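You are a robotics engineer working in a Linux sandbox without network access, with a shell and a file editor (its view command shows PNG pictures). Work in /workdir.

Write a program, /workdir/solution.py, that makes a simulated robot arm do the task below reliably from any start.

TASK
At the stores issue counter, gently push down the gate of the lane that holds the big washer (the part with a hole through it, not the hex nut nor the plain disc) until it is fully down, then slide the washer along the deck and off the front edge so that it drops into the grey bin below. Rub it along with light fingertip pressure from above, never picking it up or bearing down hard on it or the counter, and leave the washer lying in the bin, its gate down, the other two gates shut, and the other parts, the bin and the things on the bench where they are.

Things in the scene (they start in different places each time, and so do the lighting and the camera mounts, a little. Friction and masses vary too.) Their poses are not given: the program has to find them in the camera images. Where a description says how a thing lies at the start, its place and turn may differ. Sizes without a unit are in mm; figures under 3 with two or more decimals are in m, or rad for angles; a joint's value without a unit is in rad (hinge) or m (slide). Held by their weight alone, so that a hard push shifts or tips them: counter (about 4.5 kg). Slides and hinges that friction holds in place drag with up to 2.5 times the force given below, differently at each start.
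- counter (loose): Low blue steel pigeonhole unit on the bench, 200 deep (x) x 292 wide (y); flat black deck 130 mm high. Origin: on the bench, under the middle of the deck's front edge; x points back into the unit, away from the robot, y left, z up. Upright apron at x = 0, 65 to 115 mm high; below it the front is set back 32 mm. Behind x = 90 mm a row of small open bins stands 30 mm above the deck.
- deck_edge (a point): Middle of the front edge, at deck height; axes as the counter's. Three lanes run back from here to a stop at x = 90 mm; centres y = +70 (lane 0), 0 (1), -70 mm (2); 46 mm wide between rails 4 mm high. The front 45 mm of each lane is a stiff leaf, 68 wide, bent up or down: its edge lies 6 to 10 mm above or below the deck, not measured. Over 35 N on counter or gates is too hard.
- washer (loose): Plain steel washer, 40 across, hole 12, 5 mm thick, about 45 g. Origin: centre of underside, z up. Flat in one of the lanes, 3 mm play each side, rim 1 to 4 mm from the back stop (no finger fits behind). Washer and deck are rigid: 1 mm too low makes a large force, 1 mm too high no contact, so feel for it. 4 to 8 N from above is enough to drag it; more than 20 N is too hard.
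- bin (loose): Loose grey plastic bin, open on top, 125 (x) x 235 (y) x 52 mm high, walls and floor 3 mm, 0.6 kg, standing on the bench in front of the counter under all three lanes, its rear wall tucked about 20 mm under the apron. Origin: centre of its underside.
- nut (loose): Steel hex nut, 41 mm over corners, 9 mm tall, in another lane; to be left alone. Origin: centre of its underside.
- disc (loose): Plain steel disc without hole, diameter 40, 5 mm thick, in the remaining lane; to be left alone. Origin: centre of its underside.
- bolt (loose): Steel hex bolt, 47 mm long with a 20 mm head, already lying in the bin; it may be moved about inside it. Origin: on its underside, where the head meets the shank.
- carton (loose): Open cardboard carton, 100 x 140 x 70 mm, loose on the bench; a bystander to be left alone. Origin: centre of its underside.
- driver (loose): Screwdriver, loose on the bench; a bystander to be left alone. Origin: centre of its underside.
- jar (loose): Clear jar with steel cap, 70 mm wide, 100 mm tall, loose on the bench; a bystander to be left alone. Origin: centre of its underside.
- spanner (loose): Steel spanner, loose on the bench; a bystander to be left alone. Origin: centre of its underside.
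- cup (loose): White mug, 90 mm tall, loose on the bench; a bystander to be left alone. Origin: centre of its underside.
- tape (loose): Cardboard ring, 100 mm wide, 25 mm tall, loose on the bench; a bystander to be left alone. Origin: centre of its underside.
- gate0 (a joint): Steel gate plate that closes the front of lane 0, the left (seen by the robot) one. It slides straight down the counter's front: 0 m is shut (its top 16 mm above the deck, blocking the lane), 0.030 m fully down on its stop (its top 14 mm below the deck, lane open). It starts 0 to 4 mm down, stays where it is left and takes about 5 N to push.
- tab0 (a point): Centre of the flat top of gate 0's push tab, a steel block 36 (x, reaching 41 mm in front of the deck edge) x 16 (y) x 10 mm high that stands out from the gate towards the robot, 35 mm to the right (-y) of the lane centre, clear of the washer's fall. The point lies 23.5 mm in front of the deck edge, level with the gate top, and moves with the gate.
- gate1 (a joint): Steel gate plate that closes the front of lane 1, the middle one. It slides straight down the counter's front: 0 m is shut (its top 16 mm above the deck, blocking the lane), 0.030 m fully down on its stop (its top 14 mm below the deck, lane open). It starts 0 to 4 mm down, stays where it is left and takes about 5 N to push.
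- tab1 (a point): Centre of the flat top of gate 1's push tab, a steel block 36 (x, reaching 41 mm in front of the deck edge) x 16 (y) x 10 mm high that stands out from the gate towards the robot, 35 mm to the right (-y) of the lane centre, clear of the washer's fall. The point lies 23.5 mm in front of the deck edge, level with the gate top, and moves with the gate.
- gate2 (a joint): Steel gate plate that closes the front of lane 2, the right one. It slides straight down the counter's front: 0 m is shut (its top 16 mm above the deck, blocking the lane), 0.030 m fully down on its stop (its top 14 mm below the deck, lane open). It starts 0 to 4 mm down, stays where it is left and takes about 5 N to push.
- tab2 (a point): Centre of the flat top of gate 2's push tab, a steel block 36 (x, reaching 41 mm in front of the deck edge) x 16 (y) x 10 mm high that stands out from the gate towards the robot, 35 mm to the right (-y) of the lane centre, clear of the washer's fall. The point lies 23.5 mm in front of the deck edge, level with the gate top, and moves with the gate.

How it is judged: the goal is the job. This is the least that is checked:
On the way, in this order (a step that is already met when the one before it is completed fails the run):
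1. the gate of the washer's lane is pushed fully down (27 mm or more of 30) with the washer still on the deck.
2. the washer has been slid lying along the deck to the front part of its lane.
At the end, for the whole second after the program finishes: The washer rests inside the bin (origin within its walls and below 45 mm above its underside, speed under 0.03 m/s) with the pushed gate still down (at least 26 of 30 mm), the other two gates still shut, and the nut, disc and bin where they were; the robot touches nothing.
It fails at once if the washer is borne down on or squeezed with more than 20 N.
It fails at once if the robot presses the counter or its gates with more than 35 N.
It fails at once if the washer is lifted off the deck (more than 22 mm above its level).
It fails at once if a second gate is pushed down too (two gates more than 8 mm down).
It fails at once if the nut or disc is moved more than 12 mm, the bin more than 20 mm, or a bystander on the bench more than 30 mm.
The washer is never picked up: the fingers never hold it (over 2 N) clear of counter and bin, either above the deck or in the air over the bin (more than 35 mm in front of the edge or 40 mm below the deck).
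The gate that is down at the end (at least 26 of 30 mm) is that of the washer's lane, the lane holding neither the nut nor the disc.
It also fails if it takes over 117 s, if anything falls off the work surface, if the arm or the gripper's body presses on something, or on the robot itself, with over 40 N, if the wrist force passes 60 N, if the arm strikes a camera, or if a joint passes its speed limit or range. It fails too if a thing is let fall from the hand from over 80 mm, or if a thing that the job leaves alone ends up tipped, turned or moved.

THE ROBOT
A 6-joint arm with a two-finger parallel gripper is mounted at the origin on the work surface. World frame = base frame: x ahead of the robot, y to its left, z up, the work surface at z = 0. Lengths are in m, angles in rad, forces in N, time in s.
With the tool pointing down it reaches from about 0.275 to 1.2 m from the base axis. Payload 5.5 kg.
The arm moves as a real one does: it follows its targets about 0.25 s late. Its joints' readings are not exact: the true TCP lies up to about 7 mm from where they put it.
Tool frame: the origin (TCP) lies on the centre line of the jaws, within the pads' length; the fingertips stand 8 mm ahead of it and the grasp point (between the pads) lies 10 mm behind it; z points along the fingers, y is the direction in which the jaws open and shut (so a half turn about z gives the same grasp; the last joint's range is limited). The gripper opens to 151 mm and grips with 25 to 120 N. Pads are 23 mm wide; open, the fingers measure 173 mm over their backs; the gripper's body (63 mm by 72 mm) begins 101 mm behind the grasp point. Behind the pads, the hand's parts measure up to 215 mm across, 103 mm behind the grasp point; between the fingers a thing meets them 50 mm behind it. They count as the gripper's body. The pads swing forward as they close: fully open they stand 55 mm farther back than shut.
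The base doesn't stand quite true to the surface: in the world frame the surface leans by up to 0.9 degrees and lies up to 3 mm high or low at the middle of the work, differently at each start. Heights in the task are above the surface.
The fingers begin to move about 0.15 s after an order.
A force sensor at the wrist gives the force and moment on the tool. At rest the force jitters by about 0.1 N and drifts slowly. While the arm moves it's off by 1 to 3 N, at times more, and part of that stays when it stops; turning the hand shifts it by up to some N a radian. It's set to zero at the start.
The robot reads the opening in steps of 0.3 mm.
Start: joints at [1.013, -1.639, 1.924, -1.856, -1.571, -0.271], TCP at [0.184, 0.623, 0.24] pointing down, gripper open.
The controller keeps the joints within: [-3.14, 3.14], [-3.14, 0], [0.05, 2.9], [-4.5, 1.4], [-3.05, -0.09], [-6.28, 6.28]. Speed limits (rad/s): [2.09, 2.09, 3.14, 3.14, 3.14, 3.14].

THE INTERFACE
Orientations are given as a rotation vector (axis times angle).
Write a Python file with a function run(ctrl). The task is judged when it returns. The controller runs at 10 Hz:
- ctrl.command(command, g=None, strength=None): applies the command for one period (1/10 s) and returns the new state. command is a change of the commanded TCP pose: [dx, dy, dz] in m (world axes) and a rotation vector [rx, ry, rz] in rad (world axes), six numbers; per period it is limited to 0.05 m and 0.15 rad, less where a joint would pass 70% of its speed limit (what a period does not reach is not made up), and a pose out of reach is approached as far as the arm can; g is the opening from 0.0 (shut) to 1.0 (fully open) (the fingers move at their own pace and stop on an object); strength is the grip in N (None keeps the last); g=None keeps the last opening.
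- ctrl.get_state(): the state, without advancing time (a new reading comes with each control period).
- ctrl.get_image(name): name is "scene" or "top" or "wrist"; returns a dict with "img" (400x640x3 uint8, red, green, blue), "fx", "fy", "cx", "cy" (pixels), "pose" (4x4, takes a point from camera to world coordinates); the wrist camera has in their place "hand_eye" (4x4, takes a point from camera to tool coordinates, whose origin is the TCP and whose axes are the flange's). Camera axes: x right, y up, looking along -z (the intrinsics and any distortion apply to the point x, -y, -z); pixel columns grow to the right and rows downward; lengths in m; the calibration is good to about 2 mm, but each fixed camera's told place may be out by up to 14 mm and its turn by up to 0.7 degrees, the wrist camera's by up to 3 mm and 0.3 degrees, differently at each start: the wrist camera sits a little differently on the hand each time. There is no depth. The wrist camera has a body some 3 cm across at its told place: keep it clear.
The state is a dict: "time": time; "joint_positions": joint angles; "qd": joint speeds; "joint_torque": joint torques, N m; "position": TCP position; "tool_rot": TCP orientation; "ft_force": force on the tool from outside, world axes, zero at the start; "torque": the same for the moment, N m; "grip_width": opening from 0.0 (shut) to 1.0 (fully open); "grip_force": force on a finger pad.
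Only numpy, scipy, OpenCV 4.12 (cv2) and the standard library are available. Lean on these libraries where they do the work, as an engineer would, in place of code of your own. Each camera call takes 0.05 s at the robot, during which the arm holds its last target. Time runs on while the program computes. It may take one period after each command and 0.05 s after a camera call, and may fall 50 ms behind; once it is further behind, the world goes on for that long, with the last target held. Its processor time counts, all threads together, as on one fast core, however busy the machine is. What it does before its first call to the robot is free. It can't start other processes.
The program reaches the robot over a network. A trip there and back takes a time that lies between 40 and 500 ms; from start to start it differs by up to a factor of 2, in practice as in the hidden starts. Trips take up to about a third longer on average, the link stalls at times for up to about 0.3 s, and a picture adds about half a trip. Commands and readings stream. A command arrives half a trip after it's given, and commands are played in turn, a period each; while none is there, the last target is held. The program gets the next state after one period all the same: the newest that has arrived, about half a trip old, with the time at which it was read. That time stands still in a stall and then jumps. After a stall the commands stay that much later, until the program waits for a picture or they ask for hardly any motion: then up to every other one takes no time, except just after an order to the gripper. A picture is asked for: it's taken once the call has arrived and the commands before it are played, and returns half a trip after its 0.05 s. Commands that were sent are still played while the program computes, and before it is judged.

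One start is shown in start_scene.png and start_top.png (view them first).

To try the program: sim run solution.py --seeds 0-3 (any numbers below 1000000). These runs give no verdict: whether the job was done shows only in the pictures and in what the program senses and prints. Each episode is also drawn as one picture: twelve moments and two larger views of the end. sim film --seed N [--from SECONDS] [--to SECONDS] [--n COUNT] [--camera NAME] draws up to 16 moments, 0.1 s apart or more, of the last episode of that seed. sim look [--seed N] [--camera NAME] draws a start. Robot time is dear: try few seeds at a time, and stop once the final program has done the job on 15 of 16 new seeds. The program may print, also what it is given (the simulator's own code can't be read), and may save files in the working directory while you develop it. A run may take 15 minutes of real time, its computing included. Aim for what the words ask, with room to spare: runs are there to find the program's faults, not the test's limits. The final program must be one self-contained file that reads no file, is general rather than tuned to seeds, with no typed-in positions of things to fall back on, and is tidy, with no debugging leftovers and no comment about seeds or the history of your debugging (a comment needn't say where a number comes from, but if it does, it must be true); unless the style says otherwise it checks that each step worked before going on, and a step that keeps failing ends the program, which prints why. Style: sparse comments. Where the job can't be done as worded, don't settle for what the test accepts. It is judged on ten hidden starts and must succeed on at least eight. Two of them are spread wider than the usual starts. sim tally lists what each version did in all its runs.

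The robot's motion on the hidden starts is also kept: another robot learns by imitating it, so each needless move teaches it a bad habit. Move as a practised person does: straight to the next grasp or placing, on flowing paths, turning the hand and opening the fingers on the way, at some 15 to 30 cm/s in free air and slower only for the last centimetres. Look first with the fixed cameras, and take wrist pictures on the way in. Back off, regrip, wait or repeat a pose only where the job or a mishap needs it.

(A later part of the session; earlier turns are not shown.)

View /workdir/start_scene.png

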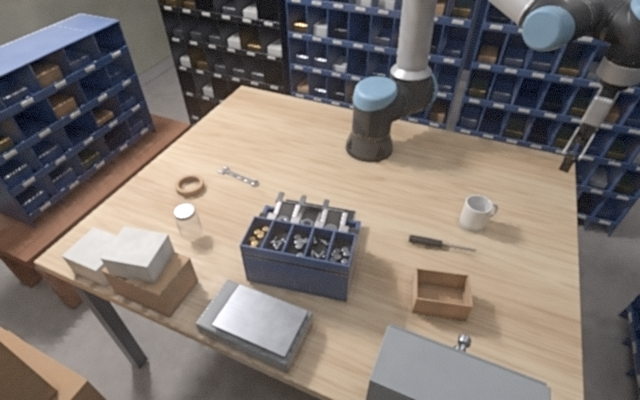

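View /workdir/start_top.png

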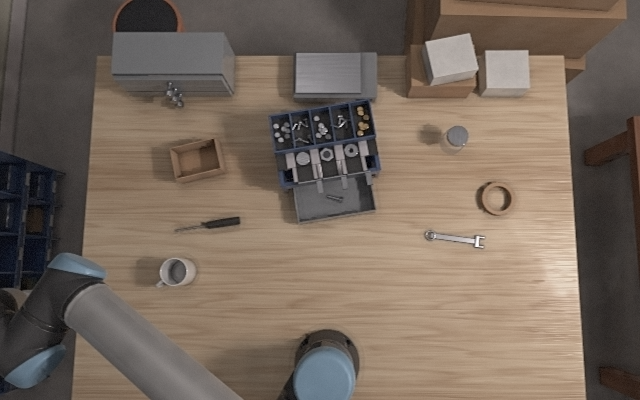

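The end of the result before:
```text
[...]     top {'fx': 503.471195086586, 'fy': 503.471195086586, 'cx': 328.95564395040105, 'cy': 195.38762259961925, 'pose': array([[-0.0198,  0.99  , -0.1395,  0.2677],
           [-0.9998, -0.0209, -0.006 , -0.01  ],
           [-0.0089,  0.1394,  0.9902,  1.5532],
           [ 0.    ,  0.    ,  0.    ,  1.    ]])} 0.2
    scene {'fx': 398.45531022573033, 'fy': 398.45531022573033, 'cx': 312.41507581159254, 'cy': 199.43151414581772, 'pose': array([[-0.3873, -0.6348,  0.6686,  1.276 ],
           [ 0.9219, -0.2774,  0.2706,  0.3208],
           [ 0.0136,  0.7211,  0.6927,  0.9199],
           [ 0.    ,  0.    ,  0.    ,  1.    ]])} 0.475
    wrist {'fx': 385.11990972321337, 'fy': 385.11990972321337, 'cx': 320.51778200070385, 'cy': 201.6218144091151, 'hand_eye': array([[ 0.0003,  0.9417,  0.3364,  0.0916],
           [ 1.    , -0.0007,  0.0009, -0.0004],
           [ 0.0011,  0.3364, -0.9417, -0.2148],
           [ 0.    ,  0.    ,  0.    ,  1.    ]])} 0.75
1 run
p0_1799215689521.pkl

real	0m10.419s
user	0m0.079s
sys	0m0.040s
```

```bash
cd /workdir; cat > t1.py <<E
import numpy as np,pickle,glob,cv2
D=pickle.load(open(glob.glob('d/p0*')[0],'rb'));c=D['top']
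def proj(c,T,P):
    q=(P-T[:3,3])@T[:3,:3]
    return np.stack([c['cx']+c['fx']*q[...,0]/-q[...,2],c['cy']-c['fy']*q[...,1]/-q[...,2]],-1).astype(np.float32)
X,Y=np.meshgrid(np.arange(.95,.25,-.002),np.arange(.5,-.5,-.002),indexing='ij')
out=[]
for i in (1,2,4,5):
    im=cv2.imread(f'pics/look_{i}.png')
    uv=proj(c,c['pose'],np.dstack([X,Y,X*0+.16]))
    w=cv2.remap(im,uv,None,cv2.INTER_LINEAR); f=w.astype(float)
    b=(f[...,0]-f[...,2])/(f.sum(2)+30)
    out.append(np.hstack([w,cv2.cvtColor(np.clip(b*1000,0,255).astype(np.uint8),8)]))
cv2.imwrite('a.png',np.vstack([np.hstack(out[:2]),np.hstack(out[2:])]))
E
python3 t1.py
```

View /workdir/a.png

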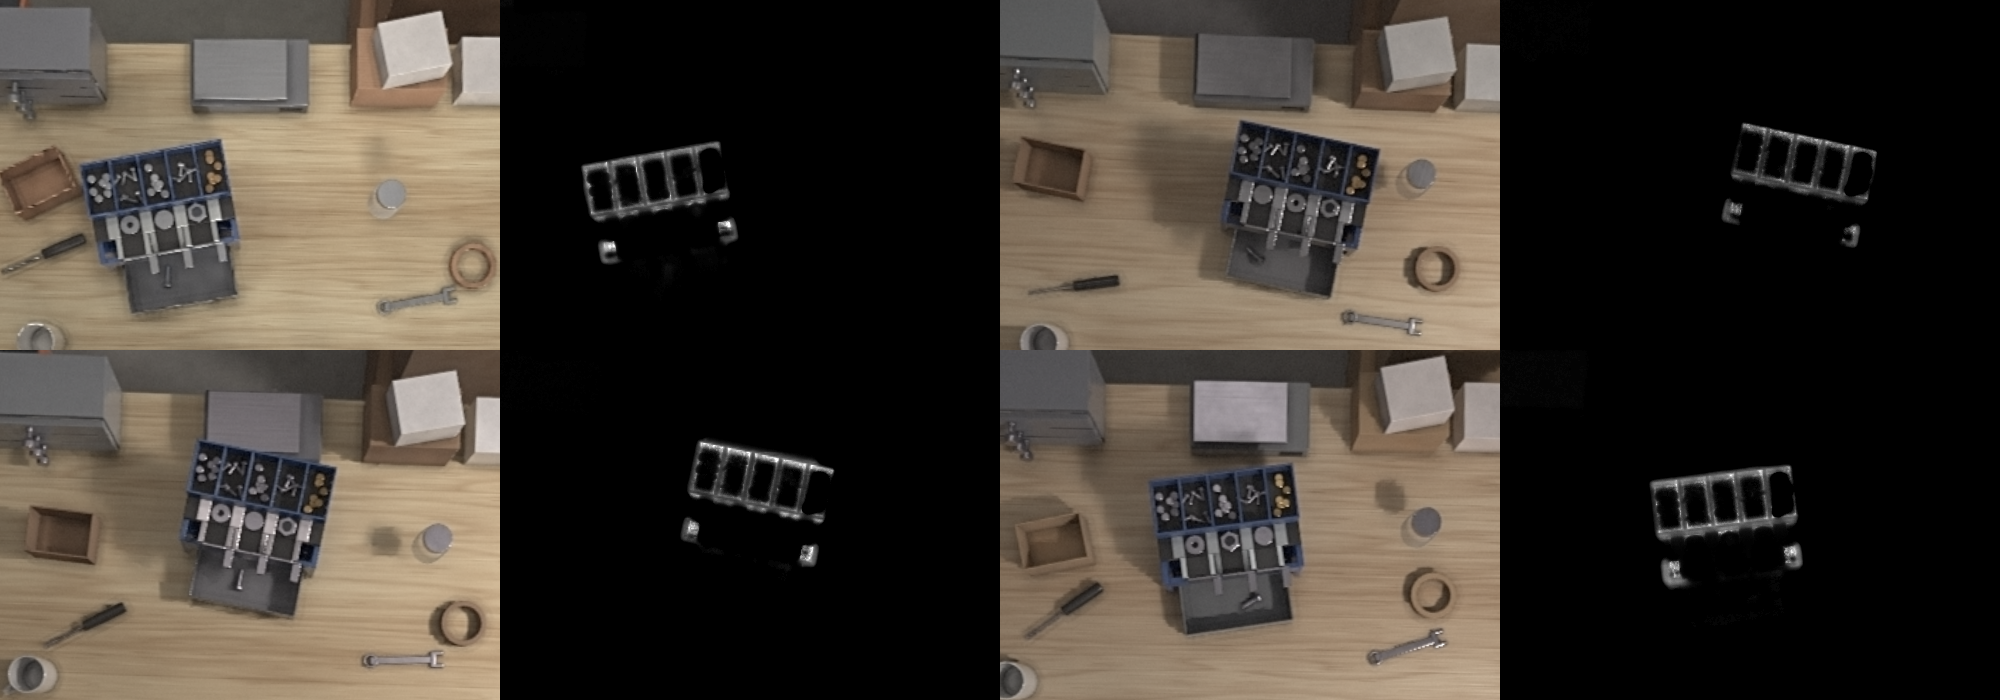

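```bash
cd /workdir; cat > base.py <<'E'
import numpy as np,pickle,time,cv2
from scipy.spatial.transform import Rotation as Rot
DECK=.13
def project(c,T,P):
    q=(P-T[:3,3])@T[:3,:3]
    return np.stack([c['cx']+c['fx']*q[...,0]/-q[...,2],c['cy']-c['fy']*q[...,1]/-q[...,2]],-1).astype(np.float32)
def blueness(img):
    f=img.astype(np.float32)
    return np.clip((f[...,2]-f[...,0])/(f.sum(2)+30),0,.12)
def coarse(c):
    res=.003
    xs,ys=np.arange(.25,1.05,res),np.arange(-.6,.6,res)
    X,Y=np.meshgrid(xs,ys,indexing='ij')
    m=cv2.remap(blueness(c['img']),project(c,c['pose'],np.dstack([X,Y,X*0+.16])),None,cv2.INTER_LINEAR)
    g=np.arange(-60,61)*res
    U,V=np.meshgrid(g,g,indexing='ij')
    best=(-1,)
    for yaw in np.radians(np.arange(-40,41,2)):
        x=U*np.cos(yaw)+V*np.sin(yaw); y=-U*np.sin(yaw)+V*np.cos(yaw)
        d=np.minimum(abs(abs(x)-.053),abs((y/.0576)%1-.5)*.0576)
        d=np.maximum(d,np.maximum(abs(x)-.053,abs(y)-.144))
        r=cv2.matchTemplate(m,np.exp(-.5*(d/.004)**2).astype(np.float32),cv2.TM_CCOEFF)
        _,v,_,(j,i)=cv2.minMaxLoc(r)
        if v>best[0]: best=(v,xs[i+60]-.145*np.cos(yaw),ys[j+60]-.145*np.sin(yaw),yaw)
    return best
E
cat base.py > p1.py; cat >> p1.py <<'E'
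def run(ctrl):
    top=ctrl.get_image('top'); v,x,y,yaw=coarse(top); print(v,x,y,yaw)
    s=ctrl.get_state(); p=s['position'].copy(); R=Rot.from_rotvec(s['tool_rot']); L=[]; I=[]
    Rg=Rot.from_euler('z',yaw)*Rot.from_rotvec([np.pi,0,0]); C=Rot.from_euler('z',yaw)
    def go(q,T,hold=8):
        nonlocal p,R
        n=int(T*10); d=q-p; r=(Rg*R.inv()).as_rotvec(); u=np.linspace(0,1,n+1); w=np.diff(u**3*(10-15*u+6*u*u))
        for k in list(w)+[0]*hold:
            s=ctrl.command(np.r_[d*k,r*k],g=0.); p=p+d*k; L.append((p.copy(),s))
        R=Rg
        c=ctrl.get_image('wrist'); I.append((c,ctrl.get_state()))
    o=np.array([x,y,DECK])
    go(o+C.apply([-.025,0,.12]),4)
    go(o+C.apply([-.025,0,.06]),1)
    go(o+C.apply([-.025,.05,.06]),1)
    go(o+C.apply([-.12,.0,.08]),1)
    pickle.dump(dict(top=top,L=L,I=I,c=(x,y,yaw)),open('d/p1_%d.pkl'%(time.time()*1000),'wb'))
E
sim run p1.py --seeds 1-2
cat > t2.py <<'E'
import numpy as np,pickle,glob,cv2
np.set_printoptions(precision=4,suppress=True,linewidth=200)
for n,f in enumerate(sorted(glob.glob('d/p1*'))):
    D=pickle.load(open(f,'rb'));I=[c['img'][...,::-1] for c,s in D['I']]
    cv2.imwrite('ab'[n]+'.png',cv2.resize(np.vstack([np.hstack(I[:2]),np.hstack(I[2:])]),None,fx=1.5,fy=1.5,interpolation=cv2.INTER_CUBIC))
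    if n==0:
      for p,s in D['L']: print('%.3f'%s['time'],p,s['position'],s['ft_force'].round(2),'%.3f'%s['grip_width'],s['grip_force'])
E
python3 t2.py
```

View /workdir/a.png

View /workdir/b.png

```text
seed 1: ran (12.9 s)
  peaks (forces smoothed over 0.04 s; joint_speed as a share of its limit): {'wrist_N': 0.84, 'joint_speed': 0.26}
  printed:
    68.41291046142578 0.44620287581323015 0.1608210142382958 0.17453292519943295
seed 2: ran (13.31 s)
  peaks (forces smoothed over 0.04 s; joint_speed as a share of its limit): {'wrist_N': 0.85, 'joint_speed': 0.43}
  printed:
    58.006996154785156 0.5062028758132302 -0.09782101423829466 -0.17453292519943295
seed 1 drawn, picture: /workdir/pics/film_3_1.png
seed 2 drawn, picture: /workdir/pics/film_3_2.png
2 run
0.300 [0.1839 0.6234 0.24  ] [0.1839 0.6235 0.24  ] [-0.1  -0.07 -0.03] 0.999 0.0
0.400 [0.1842 0.6229 0.24  ] [0.1839 0.6235 0.24  ] [ 0.09  0.   -0.06] 0.999 0.0
0.500 [0.1848 0.6217 0.2401] [0.1839 0.6235 0.24  ] [0.06 0.04 0.14] 0.999 0.0
0.600 [0.1859 0.6195 0.2401] [0.184  0.6234 0.24  ] [-0.03 -0.03 -0.02] 0.934 0.0
0.700 [0.1877 0.616  0.2402] [0.1841 0.623  0.24  ] [ 0.06  0.16 -0.31] 0.842 0.0
0.800 [0.1902 0.611  0.2403] [0.1846 0.6221 0.24  ] [-0.31  0.14 -0.13] 0.727 0.0
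0.900 [0.1935 0.6045 0.2404] [0.1854 0.6205 0.2401] [-0.17  0.79 -0.15] 0.594 0.0
1.000 [0.1977 0.5964 0.2406] [0.1868 0.6178 0.2401] [-0.2   0.51  0.58] 0.481 0.0
1.100 [0.2027 0.5866 0.2408] [0.1888 0.6139 0.2402] [-0.72  0.44 -0.27] 0.376 0.0
1.200 [0.2085 0.5751 0.241 ] [0.1915 0.6086 0.2403] [-0.08  0.75 -0.31] 0.268 0.0
1.300 [0.2152 0.562  0.2413] [0.195  0.6018 0.2405] [-0.55  0.69  1.36] 0.163 0.0
1.400 [0.2227 0.5473 0.2416] [0.1994 0.5934 0.2407] [ 0.61  0.86 -0.25] 0.056 0.0
1.500 [0.2309 0.5311 0.242 ] [0.2046 0.5834 0.241 ] [-0.2   0.47 -0.18] 0.000 0.0
1.600 [0.2398 0.5136 0.2424] [0.2106 0.5717 0.2413] [-0.8   2.3  -1.36] 0.000 0.0
1.700 [0.2493 0.4949 0.2428] [0.2174 0.5584 0.2415] [-1.09 -0.12 -0.51] -0.000 0.0
1.800 [0.2594 0.4752 0.2432] [0.2251 0.5437 0.242 ] [-1.27  1.75  1.24] -0.000 0.0
1.900 [0.2698 0.4547 0.2436] [0.2335 0.5275 0.2424] [0.31 0.95 1.32] -0.000 0.0
2.000 [0.2806 0.4335 0.2441] [0.2426 0.51   0.2428] [-0.11  0.85 -0.55] -0.000 0.0
2.100 [0.2916 0.4118 0.2445] [0.2522 0.4914 0.2432] [-0.18  0.84 -0.48] 0.000 0.0
2.200 [0.3027 0.39   0.245 ] [0.2624 0.4718 0.2437] [ 1.16  1.63 -1.76] 0.000 0.0
2.300 [0.3139 0.3681 0.2455] [0.2729 0.4513 0.2441] [1.28 1.01 0.32] -0.000 0.0
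2.400 [0.3249 0.3465 0.2459] [0.2837 0.4303 0.2446] [ 0.52 -0.65  1.59] 0.000 0.0
2.500 [0.3357 0.3253 0.2464] [0.2947 0.4089 0.245 ] [0.75 1.25 0.01] 0.000 0.0
2.600 [0.3461 0.3047 0.2468] [0.3057 0.3873 0.2454] [-0.87  1.4   0.67] 0.000 0.0
2.700 [0.3562 0.285  0.2473] [0.3167 0.3658 0.2459] [ 0.03 -1.09  1.19] 0.000 0.0
2.800 [0.3657 0.2663 0.2477] [0.3275 0.3445 0.2463] [-0.48 -0.22  1.65] 0.000 0.0
2.900 [0.3746 0.2488 0.248 ] [0.3381 0.3237 0.2466] [-1.03  0.76  0.09] 0.000 0.0
3.000 [0.3828 0.2326 0.2484] [0.3483 0.3035 0.247 ] [-1.37 -0.49 -0.44] 0.000 0.0
3.100 [0.3903 0.2179 0.2487] [0.3581 0.2841 0.2474] [-0.22 -0.35 -0.68] 0.000 0.0
3.200 [0.397  0.2048 0.249 ] [0.3673 0.2658 0.2478] [ 1.4  -0.05 -1.62] 0.000 0.0
3.300 [0.4028 0.1933 0.2492] [0.3758 0.2487 0.2481] [-0.25  0.65 -0.75] 0.000 0.0
3.400 [0.4078 0.1835 0.2494] [0.3837 0.2328 0.2484] [ 0.29 -0.9   0.12] 0.000 0.0
3.500 [0.412  0.1754 0.2496] [0.3909 0.2184 0.2487] [-0.69  0.2  -0.81] 0.000 0.0
3.600 [0.4153 0.1689 0.2497] [0.3973 0.2056 0.249 ] [-0.06 -0.31 -1.65] 0.000 0.0
3.700 [0.4178 0.164  0.2498] [0.4029 0.1943 0.2492] [-0.38 -0.45 -1.39] 0.000 0.0
3.800 [0.4195 0.1605 0.2499] [0.4077 0.1847 0.2494] [ 0.67  0.02 -0.12] 0.000 0.0
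3.900 [0.4207 0.1582 0.25  ] [0.4116 0.1767 0.2496] [-1.01  0.12 -0.24] 0.000 0.0
4.000 [0.4213 0.157  0.25  ] [0.4148 0.1703 0.2497] [-0.66  0.26 -0.76] 0.000 0.0
4.100 [0.4215 0.1566 0.25  ] [0.4172 0.1654 0.2498] [-0.44  0.4  -0.55] 0.000 0.0
4.200 [0.4216 0.1565 0.25  ] [0.419  0.1618 0.2499] [-0.3  -0.36 -0.05] 0.000 0.0
4.300 [0.4216 0.1565 0.25  ] [0.4201 0.1594 0.2499] [-0.04  0.33 -0.09] 0.000 0.0
4.400 [0.4216 0.1565 0.25  ] [0.4208 0.158  0.25  ] [-0.7   0.43  0.16] 0.000 0.0
4.500 [0.4216 0.1565 0.25  ] [0.4212 0.1572 0.25  ] [-0.43  0.23  0.05] 0.000 0.0
4.600 [0.4216 0.1565 0.25  ] [0.4214 0.1568 0.25  ] [-0.28  0.09 -0.21] 0.000 0.0
4.700 [0.4216 0.1565 0.25  ] [0.4215 0.1567 0.25  ] [-0.61  0.02 -0.34] 0.000 0.0
4.800 [0.4216 0.1565 0.25  ] [0.4215 0.1566 0.25  ] [-0.48  0.37 -0.13] 0.000 0.0
4.900 [0.4216 0.1565 0.25  ] [0.4215 0.1565 0.25  ] [-0.59  0.22 -0.03] 0.000 0.0
5.000 [0.4216 0.1565 0.25  ] [0.4216 0.1565 0.25  ] [-0.61  0.08 -0.13] 0.000 0.0
5.375 [0.4216 0.1565 0.2495] [0.4216 0.1565 0.25  ] [-0.57  0.17 -0.27] 0.000 0.0
5.475 [0.4216 0.1565 0.2465] [0.4216 0.1565 0.25  ] [-0.64  0.27 -0.15] 0.000 0.0
5.575 [0.4216 0.1565 0.2402] [0.4216 0.1565 0.2499] [-0.47  0.19 -0.03] -0.000 0.0
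5.675 [0.4216 0.1565 0.231 ] [0.4216 0.1565 0.2493] [-0.49  0.39  0.17] 0.000 0.0
5.775 [0.4216 0.1565 0.22  ] [0.4217 0.1565 0.2473] [-0.56  0.42  0.49] 0.000 0.0
5.875 [0.4216 0.1565 0.209 ] [0.4217 0.1565 0.243 ] [-0.5   0.09  0.48] 0.000 0.0
5.975 [0.4216 0.1565 0.1998] [0.4218 0.1565 0.2363] [-1.67 -0.09  0.24] -0.000 0.0
6.075 [0.4216 0.1565 0.1935] [0.4218 0.1565 0.2275] [ 0.37 -0.64  1.3 ] 0.000 0.0
6.175 [0.4216 0.1565 0.1905] [0.4218 0.1565 0.2179] [-0.68  0.08  0.27] 0.000 0.0
6.275 [0.4216 0.1565 0.19  ] [0.4218 0.1565 0.2088] [-0.51  0.34  0.12] 0.000 0.0
6.375 [0.4216 0.1565 0.19  ] [0.4216 0.1565 0.2012] [-1.04  0.55 -0.69] 0.000 0.0
6.475 [0.4216 0.1565 0.19  ] [0.4216 0.1565 0.196 ] [ 0.32  0.   -1.  ] 0.000 0.0
6.575 [0.4216 0.1565 0.19  ] [0.4215 0.1565 0.193 ] [-0.29  0.62  0.04] 0.000 0.0
6.675 [0.4216 0.1565 0.19  ] [0.4215 0.1565 0.1914] [-0.12  0.14  0.02] -0.000 0.0
6.775 [0.4216 0.1565 0.19  ] [0.4215 0.1565 0.1907] [-0.18  0.33  0.05] 0.000 0.0
6.875 [0.4216 0.1565 0.19  ] [0.4216 0.1565 0.1903] [0.06 0.48 0.13] 0.000 0.0
6.975 [0.4216 0.1565 0.19  ] [0.4215 0.1565 0.1901] [-0.11  0.44  0.21] 0.000 0.0
7.075 [0.4216 0.1565 0.19  ] [0.4216 0.1565 0.1901] [0.1  0.41 0.34] 0.000 0.0
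7.458 [0.4215 0.1569 0.19  ] [0.4216 0.1565 0.19  ] [0.11 0.23 0.31] 0.000 0.0
7.558 [0.4211 0.1593 0.19  ] [0.4216 0.1565 0.19  ] [0.07 0.25 0.2 ] 0.000 0.0
7.658 [0.4202 0.1645 0.19  ] [0.4215 0.1566 0.19  ] [-0.16  0.2   0.36] 0.000 0.0
7.758 [0.4188 0.1721 0.19  ] [0.4215 0.157  0.19  ] [ 0.21 -0.38  0.7 ] 0.000 0.0
7.858 [0.4172 0.1811 0.19  ] [0.4212 0.1586 0.19  ] [-0.23 -0.03  0.01] 0.000 0.0
7.958 [0.4157 0.1901 0.19  ] [0.4206 0.1619 0.19  ] [ 0.54 -0.05  0.51] 0.000 0.0
8.058 [0.4143 0.1977 0.19  ] [0.4198 0.1673 0.19  ] [-0.95  1.05  0.13] 0.000 0.0
8.158 [0.4134 0.2029 0.19  ] [0.4186 0.1743 0.19  ] [ 0.73 -0.17 -0.14] 0.000 0.0
8.258 [0.413  0.2053 0.19  ] [0.4172 0.1821 0.19  ] [-0.82 -0.08 -0.14] 0.000 0.0
8.358 [0.4129 0.2057 0.19  ] [0.4159 0.1897 0.19  ] [-0.89 -0.01 -0.15] 0.000 0.0
8.458 [0.4129 0.2057 0.19  ] [0.4147 0.196  0.19  ] [-0.24  0.53 -0.43] -0.000 0.0
8.558 [0.4129 0.2057 0.19  ] [0.4139 0.2004 0.19  ] [-0.6   0.7  -0.06] -0.000 0.0
8.658 [0.4129 0.2057 0.19  ] [0.4134 0.2031 0.19  ] [-0.77  0.45 -0.24] -0.000 0.0
8.758 [0.4129 0.2057 0.19  ] [0.4131 0.2044 0.19  ] [-0.12  0.25 -0.01] 0.000 0.0
8.858 [0.4129 0.2057 0.19  ] [0.413  0.2051 0.19  ] [-0.48 -0.    0.19] 0.000 0.0
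8.958 [0.4129 0.2057 0.19  ] [0.4129 0.2055 0.19  ] [-0.61  0.24  0.  ] 0.000 0.0
9.058 [0.4129 0.2057 0.19  ] [0.4129 0.2056 0.19  ] [-0.37  0.12 -0.  ] 0.000 0.0
9.158 [0.4129 0.2057 0.19  ] [0.4129 0.2057 0.19  ] [-0.38  0.08  0.19] -0.000 0.0
9.542 [0.4122 0.2052 0.1902] [0.4129 0.2057 0.19  ] [-0.31  0.17  0.04] 0.000 0.0
9.642 [0.408  0.2019 0.1912] [0.4129 0.2057 0.19  ] [-0.29  0.08  0.09] 0.000 0.0
9.742 [0.3991 0.195  0.1933] [0.4128 0.2056 0.19  ] [-0.17  0.21  0.48] 0.000 0.0
9.842 [0.386  0.1849 0.1963] [0.4119 0.2049 0.1902] [-0.04  0.22  0.41] 0.000 0.0
9.942 [0.3705 0.1729 0.2   ] [0.409  0.2026 0.1909] [ 0.13  0.56 -0.66] 0.000 0.0
10.042 [0.355  0.1609 0.2037] [0.4028 0.1978 0.1925] [1.62 0.5  0.36] -0.000 0.0
10.142 [0.3419 0.1507 0.2067] [0.3934 0.1902 0.1949] [ 1.57 -0.29  0.79] 0.000 0.0
10.242 [0.3329 0.1438 0.2088] [0.3812 0.1804 0.1981] [0.27 0.17 1.23] 0.000 0.0
10.342 [0.3288 0.1405 0.2098] [0.3678 0.1697 0.2015] [ 0.97 -1.18  0.45] -0.000 0.0
10.442 [0.328 0.14  0.21 ] [0.3549 0.1596 0.2046] [-0.73 -0.34  1.51] 0.000 0.0
10.542 [0.328 0.14  0.21 ] [0.3442 0.1516 0.207 ] [-1.12 -0.81 -0.99] -0.000 0.0
10.642 [0.328 0.14  0.21 ] [0.3368 0.1461 0.2085] [-0.61 -0.83 -0.42] 0.000 0.0
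10.742 [0.328 0.14  0.21 ] [0.3325 0.143  0.2093] [-0.32 -0.04 -0.1 ] 0.000 0.0
10.842 [0.328 0.14  0.21 ] [0.3302 0.1415 0.2097] [-0.43  0.49  0.33] 0.000 0.0
10.942 [0.328 0.14  0.21 ] [0.329  0.1407 0.2098] [0.12 0.51 0.26] 0.000 0.0
11.042 [0.328 0.14  0.21 ] [0.3285 0.1403 0.2099] [-0.06  0.16  0.04] 0.000 0.0
11.142 [0.328 0.14  0.21 ] [0.3282 0.1401 0.21  ] [ 0.23  0.43 -0.32] 0.000 0.0
11.242 [0.328 0.14  0.21 ] [0.3281 0.1401 0.21  ] [ 0.08  0.45 -0.24] -0.000 0.0
```

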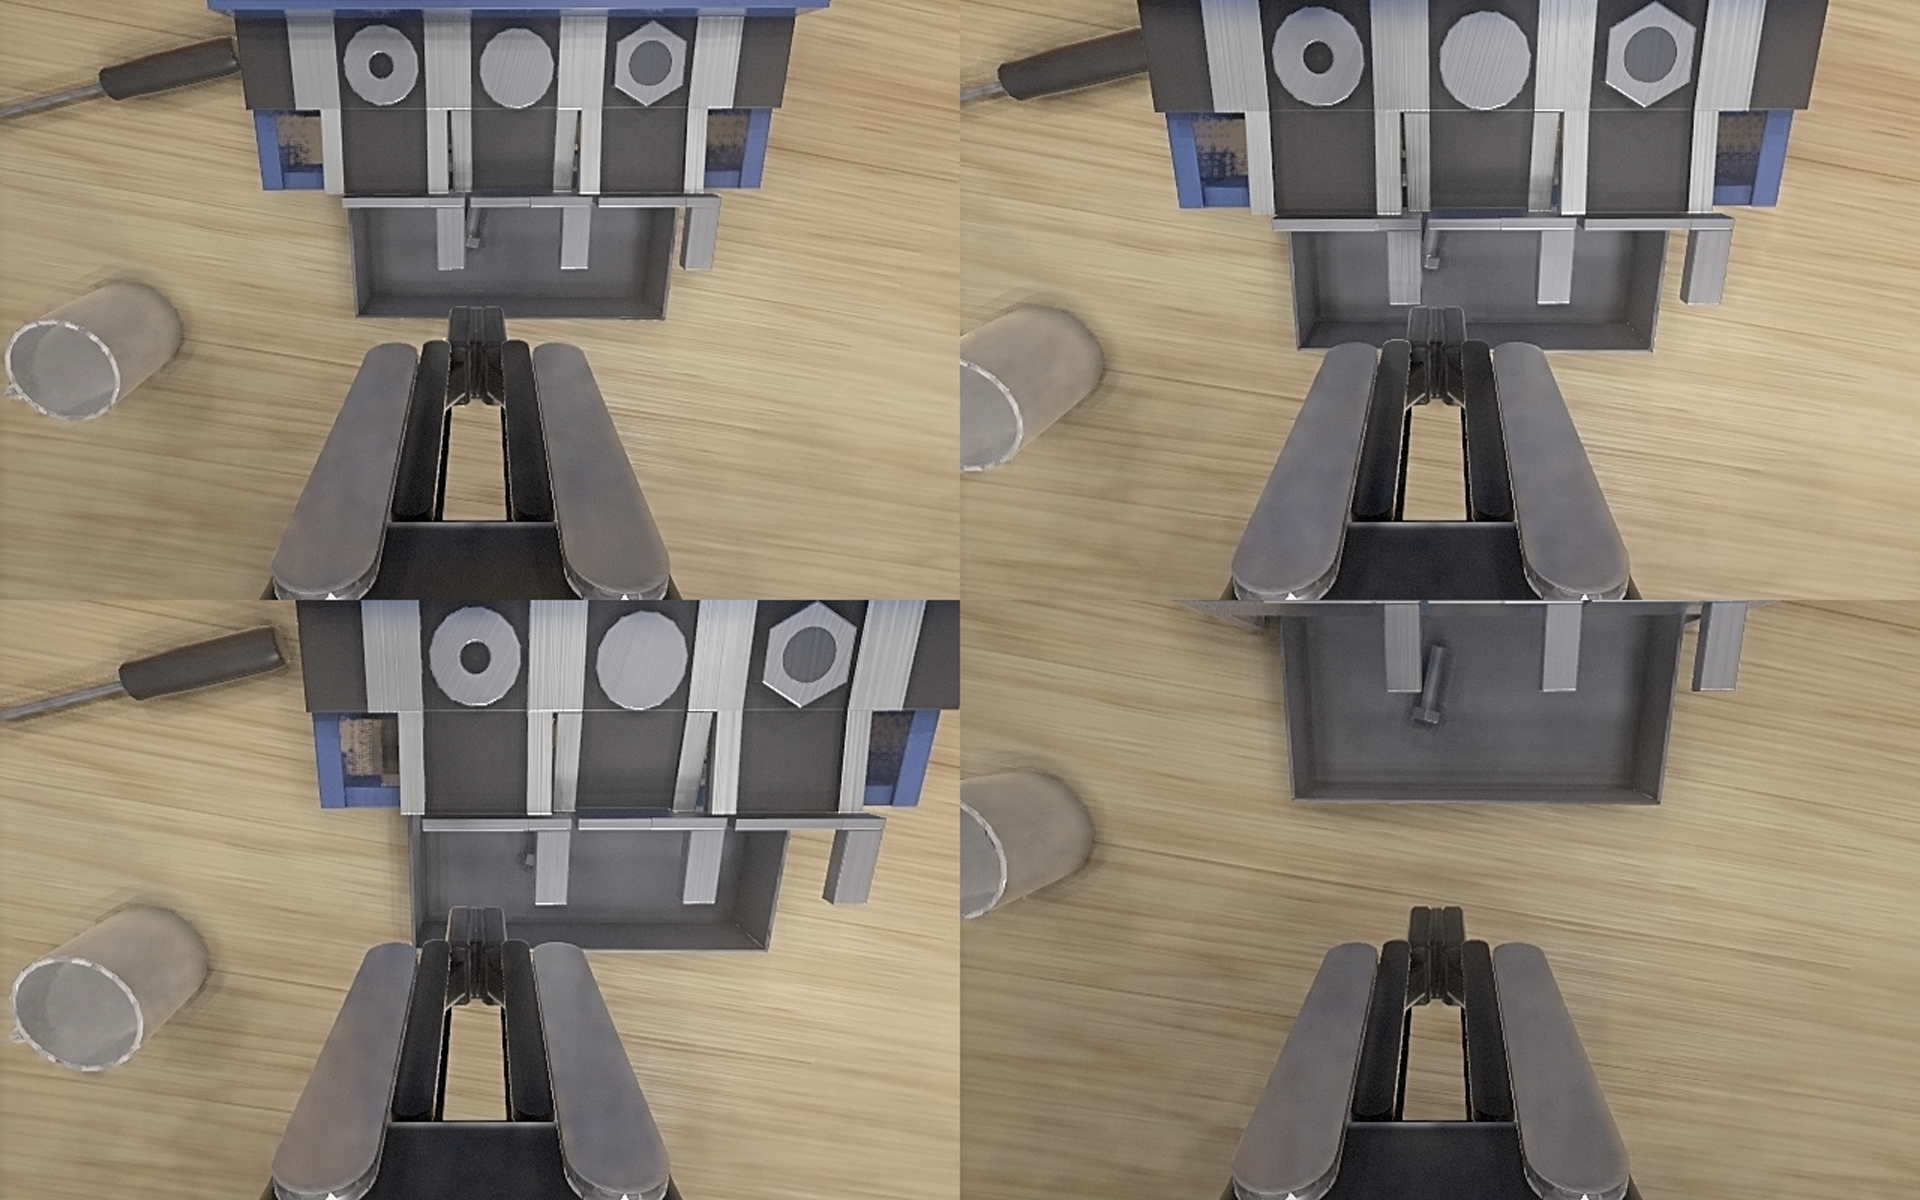

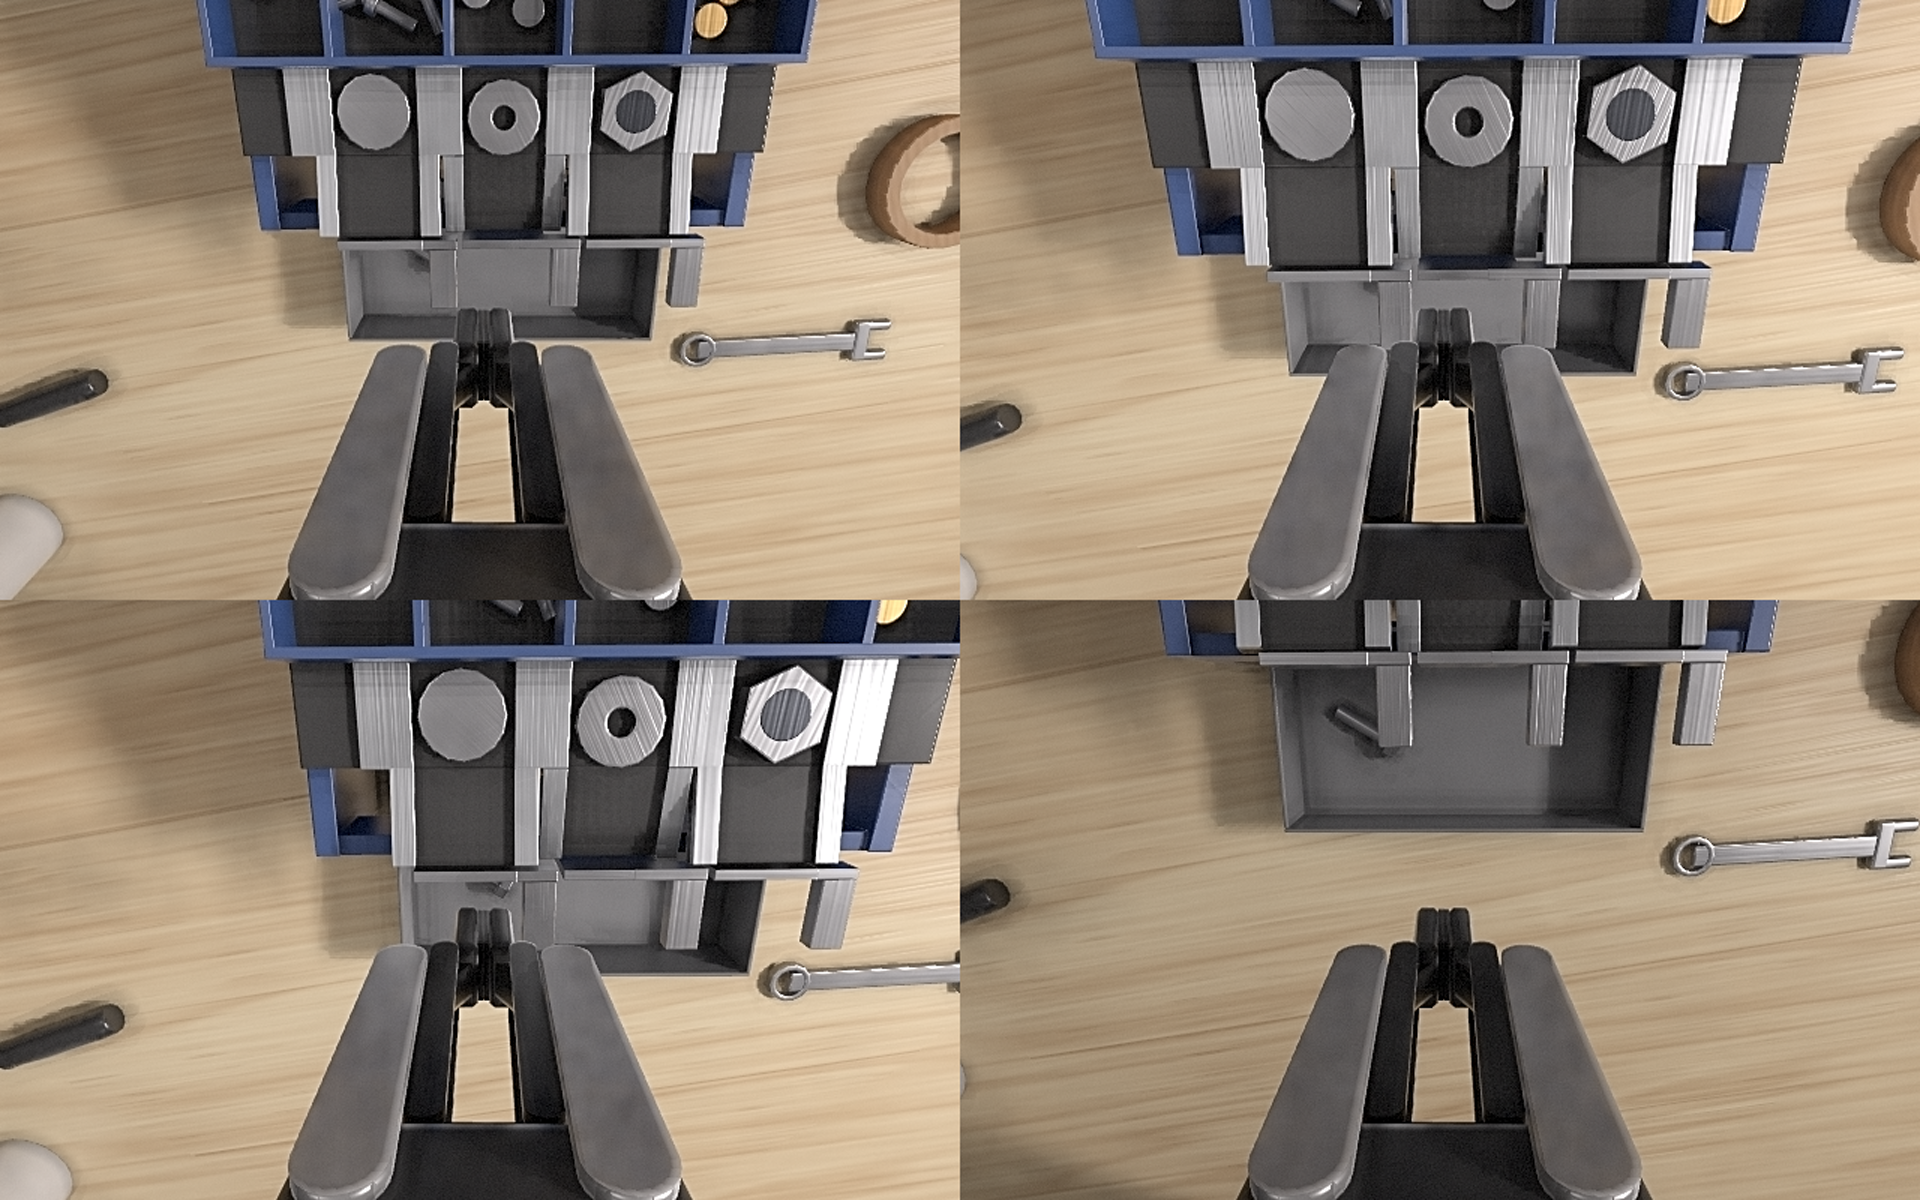

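```bash
cd /workdir; cat > fit.py <<'E'
from base import *
from scipy.optimize import least_squares
from scipy.ndimage import map_coordinates, gaussian_filter
LANES=(.07,0.,-.07)
def pose(p,rv):
    T=np.eye(4);T[:3,:3]=Rot.from_rotvec(rv).as_matrix();T[:3,3]=p;return T
def proj(c,T,P):
    q=(P-T[:3,3])@T[:3,:3]
    return np.stack([c['cx']+c['fx']*q[...,0]/-q[...,2],c['cy']-c['fy']*q[...,1]/-q[...,2]],-1)
def rect(c,img,T,xs,ys,z):
    X,Y=np.meshgrid(xs,ys,indexing='ij')
    return cv2.remap(img,proj(c,T,np.dstack([X,Y,X*0+z])).astype(np.float32),None,cv2.INTER_LINEAR)
def lane_template(xs,ys):
    X,Y=np.meshgrid(xs,ys,indexing='ij')
    d=np.min([abs(Y-l) for l in LANES],0)
    rail=(d>.023)&(X<.09)&(X>0)&(abs(Y)<np.where(X>.045,.117,.104))
    part=np.hypot(X-.0675,d)<.02
    return (rail|part).astype(np.float32)
def align(c,Tc,C,reach=.04):
    res=.002; n=int(reach/res)
    xs,ys=np.arange(.004,.1,res),np.arange(-.14,.1401,res)
    t=cv2.GaussianBlur(lane_template(xs,ys),(0,0),.8)
    g=np.log(c['img'].min(2).astype(np.float32)+20)
    best=(-1,)
    for a in np.radians(np.arange(-4,4.1,1)):
        K=C@pose([0,0,0],[0,0,a])
        m=rect(c,g,np.linalg.inv(K)@Tc,xs[0]+res*np.arange(-n,len(xs)+n),ys[0]+res*np.arange(-n,len(ys)+n),.004)
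        _,v,_,(j,i)=cv2.minMaxLoc(cv2.matchTemplate(m,t,cv2.TM_CCOEFF_NORMED))
        if v>best[0]: best=(v,K@pose([(i-n)*res,(j-n)*res,0],[0,0,0]))
    return best
if __name__=='__main__':
    import glob
    out=[]
    for f in sorted(glob.glob('d/p1*')):
        D=pickle.load(open(f,'rb'));x,y,yaw=D['c']
        for c,s in D['I'][1:3]:
            Tc=pose(s['position'],s['tool_rot'])@c['hand_eye']
            v,C=align(c,Tc,pose([x,y,DECK],[0,0,yaw]));print(v,C[:3,3])
            w=rect(c,c['img'],np.linalg.inv(C)@Tc,np.arange(.11,-.05,-1/3000),np.arange(.16,-.16,-1/3000),.004)[...,::-1].copy()
            for k in range(0,480,30): w[k,::6]=(0,255,0)
            for k in range(0,960,30): w[::6,k]=(0,255,0)
            out.append(w[:480,:960])
    cv2.imwrite('a.png',np.vstack([np.hstack(out[:2]),np.hstack(out[2:])]))
E
python3 fit.py
```

View /workdir/a.png

```text
0.5281640291213989 [0.45523739 0.14413636 0.13      ]
0.4410390555858612 [0.46508547 0.14587285 0.13      ]
0.6090680360794067 [ 0.49624064 -0.10824952  0.13      ]
0.5759966969490051 [ 0.49624064 -0.10824952  0.13      ]
```

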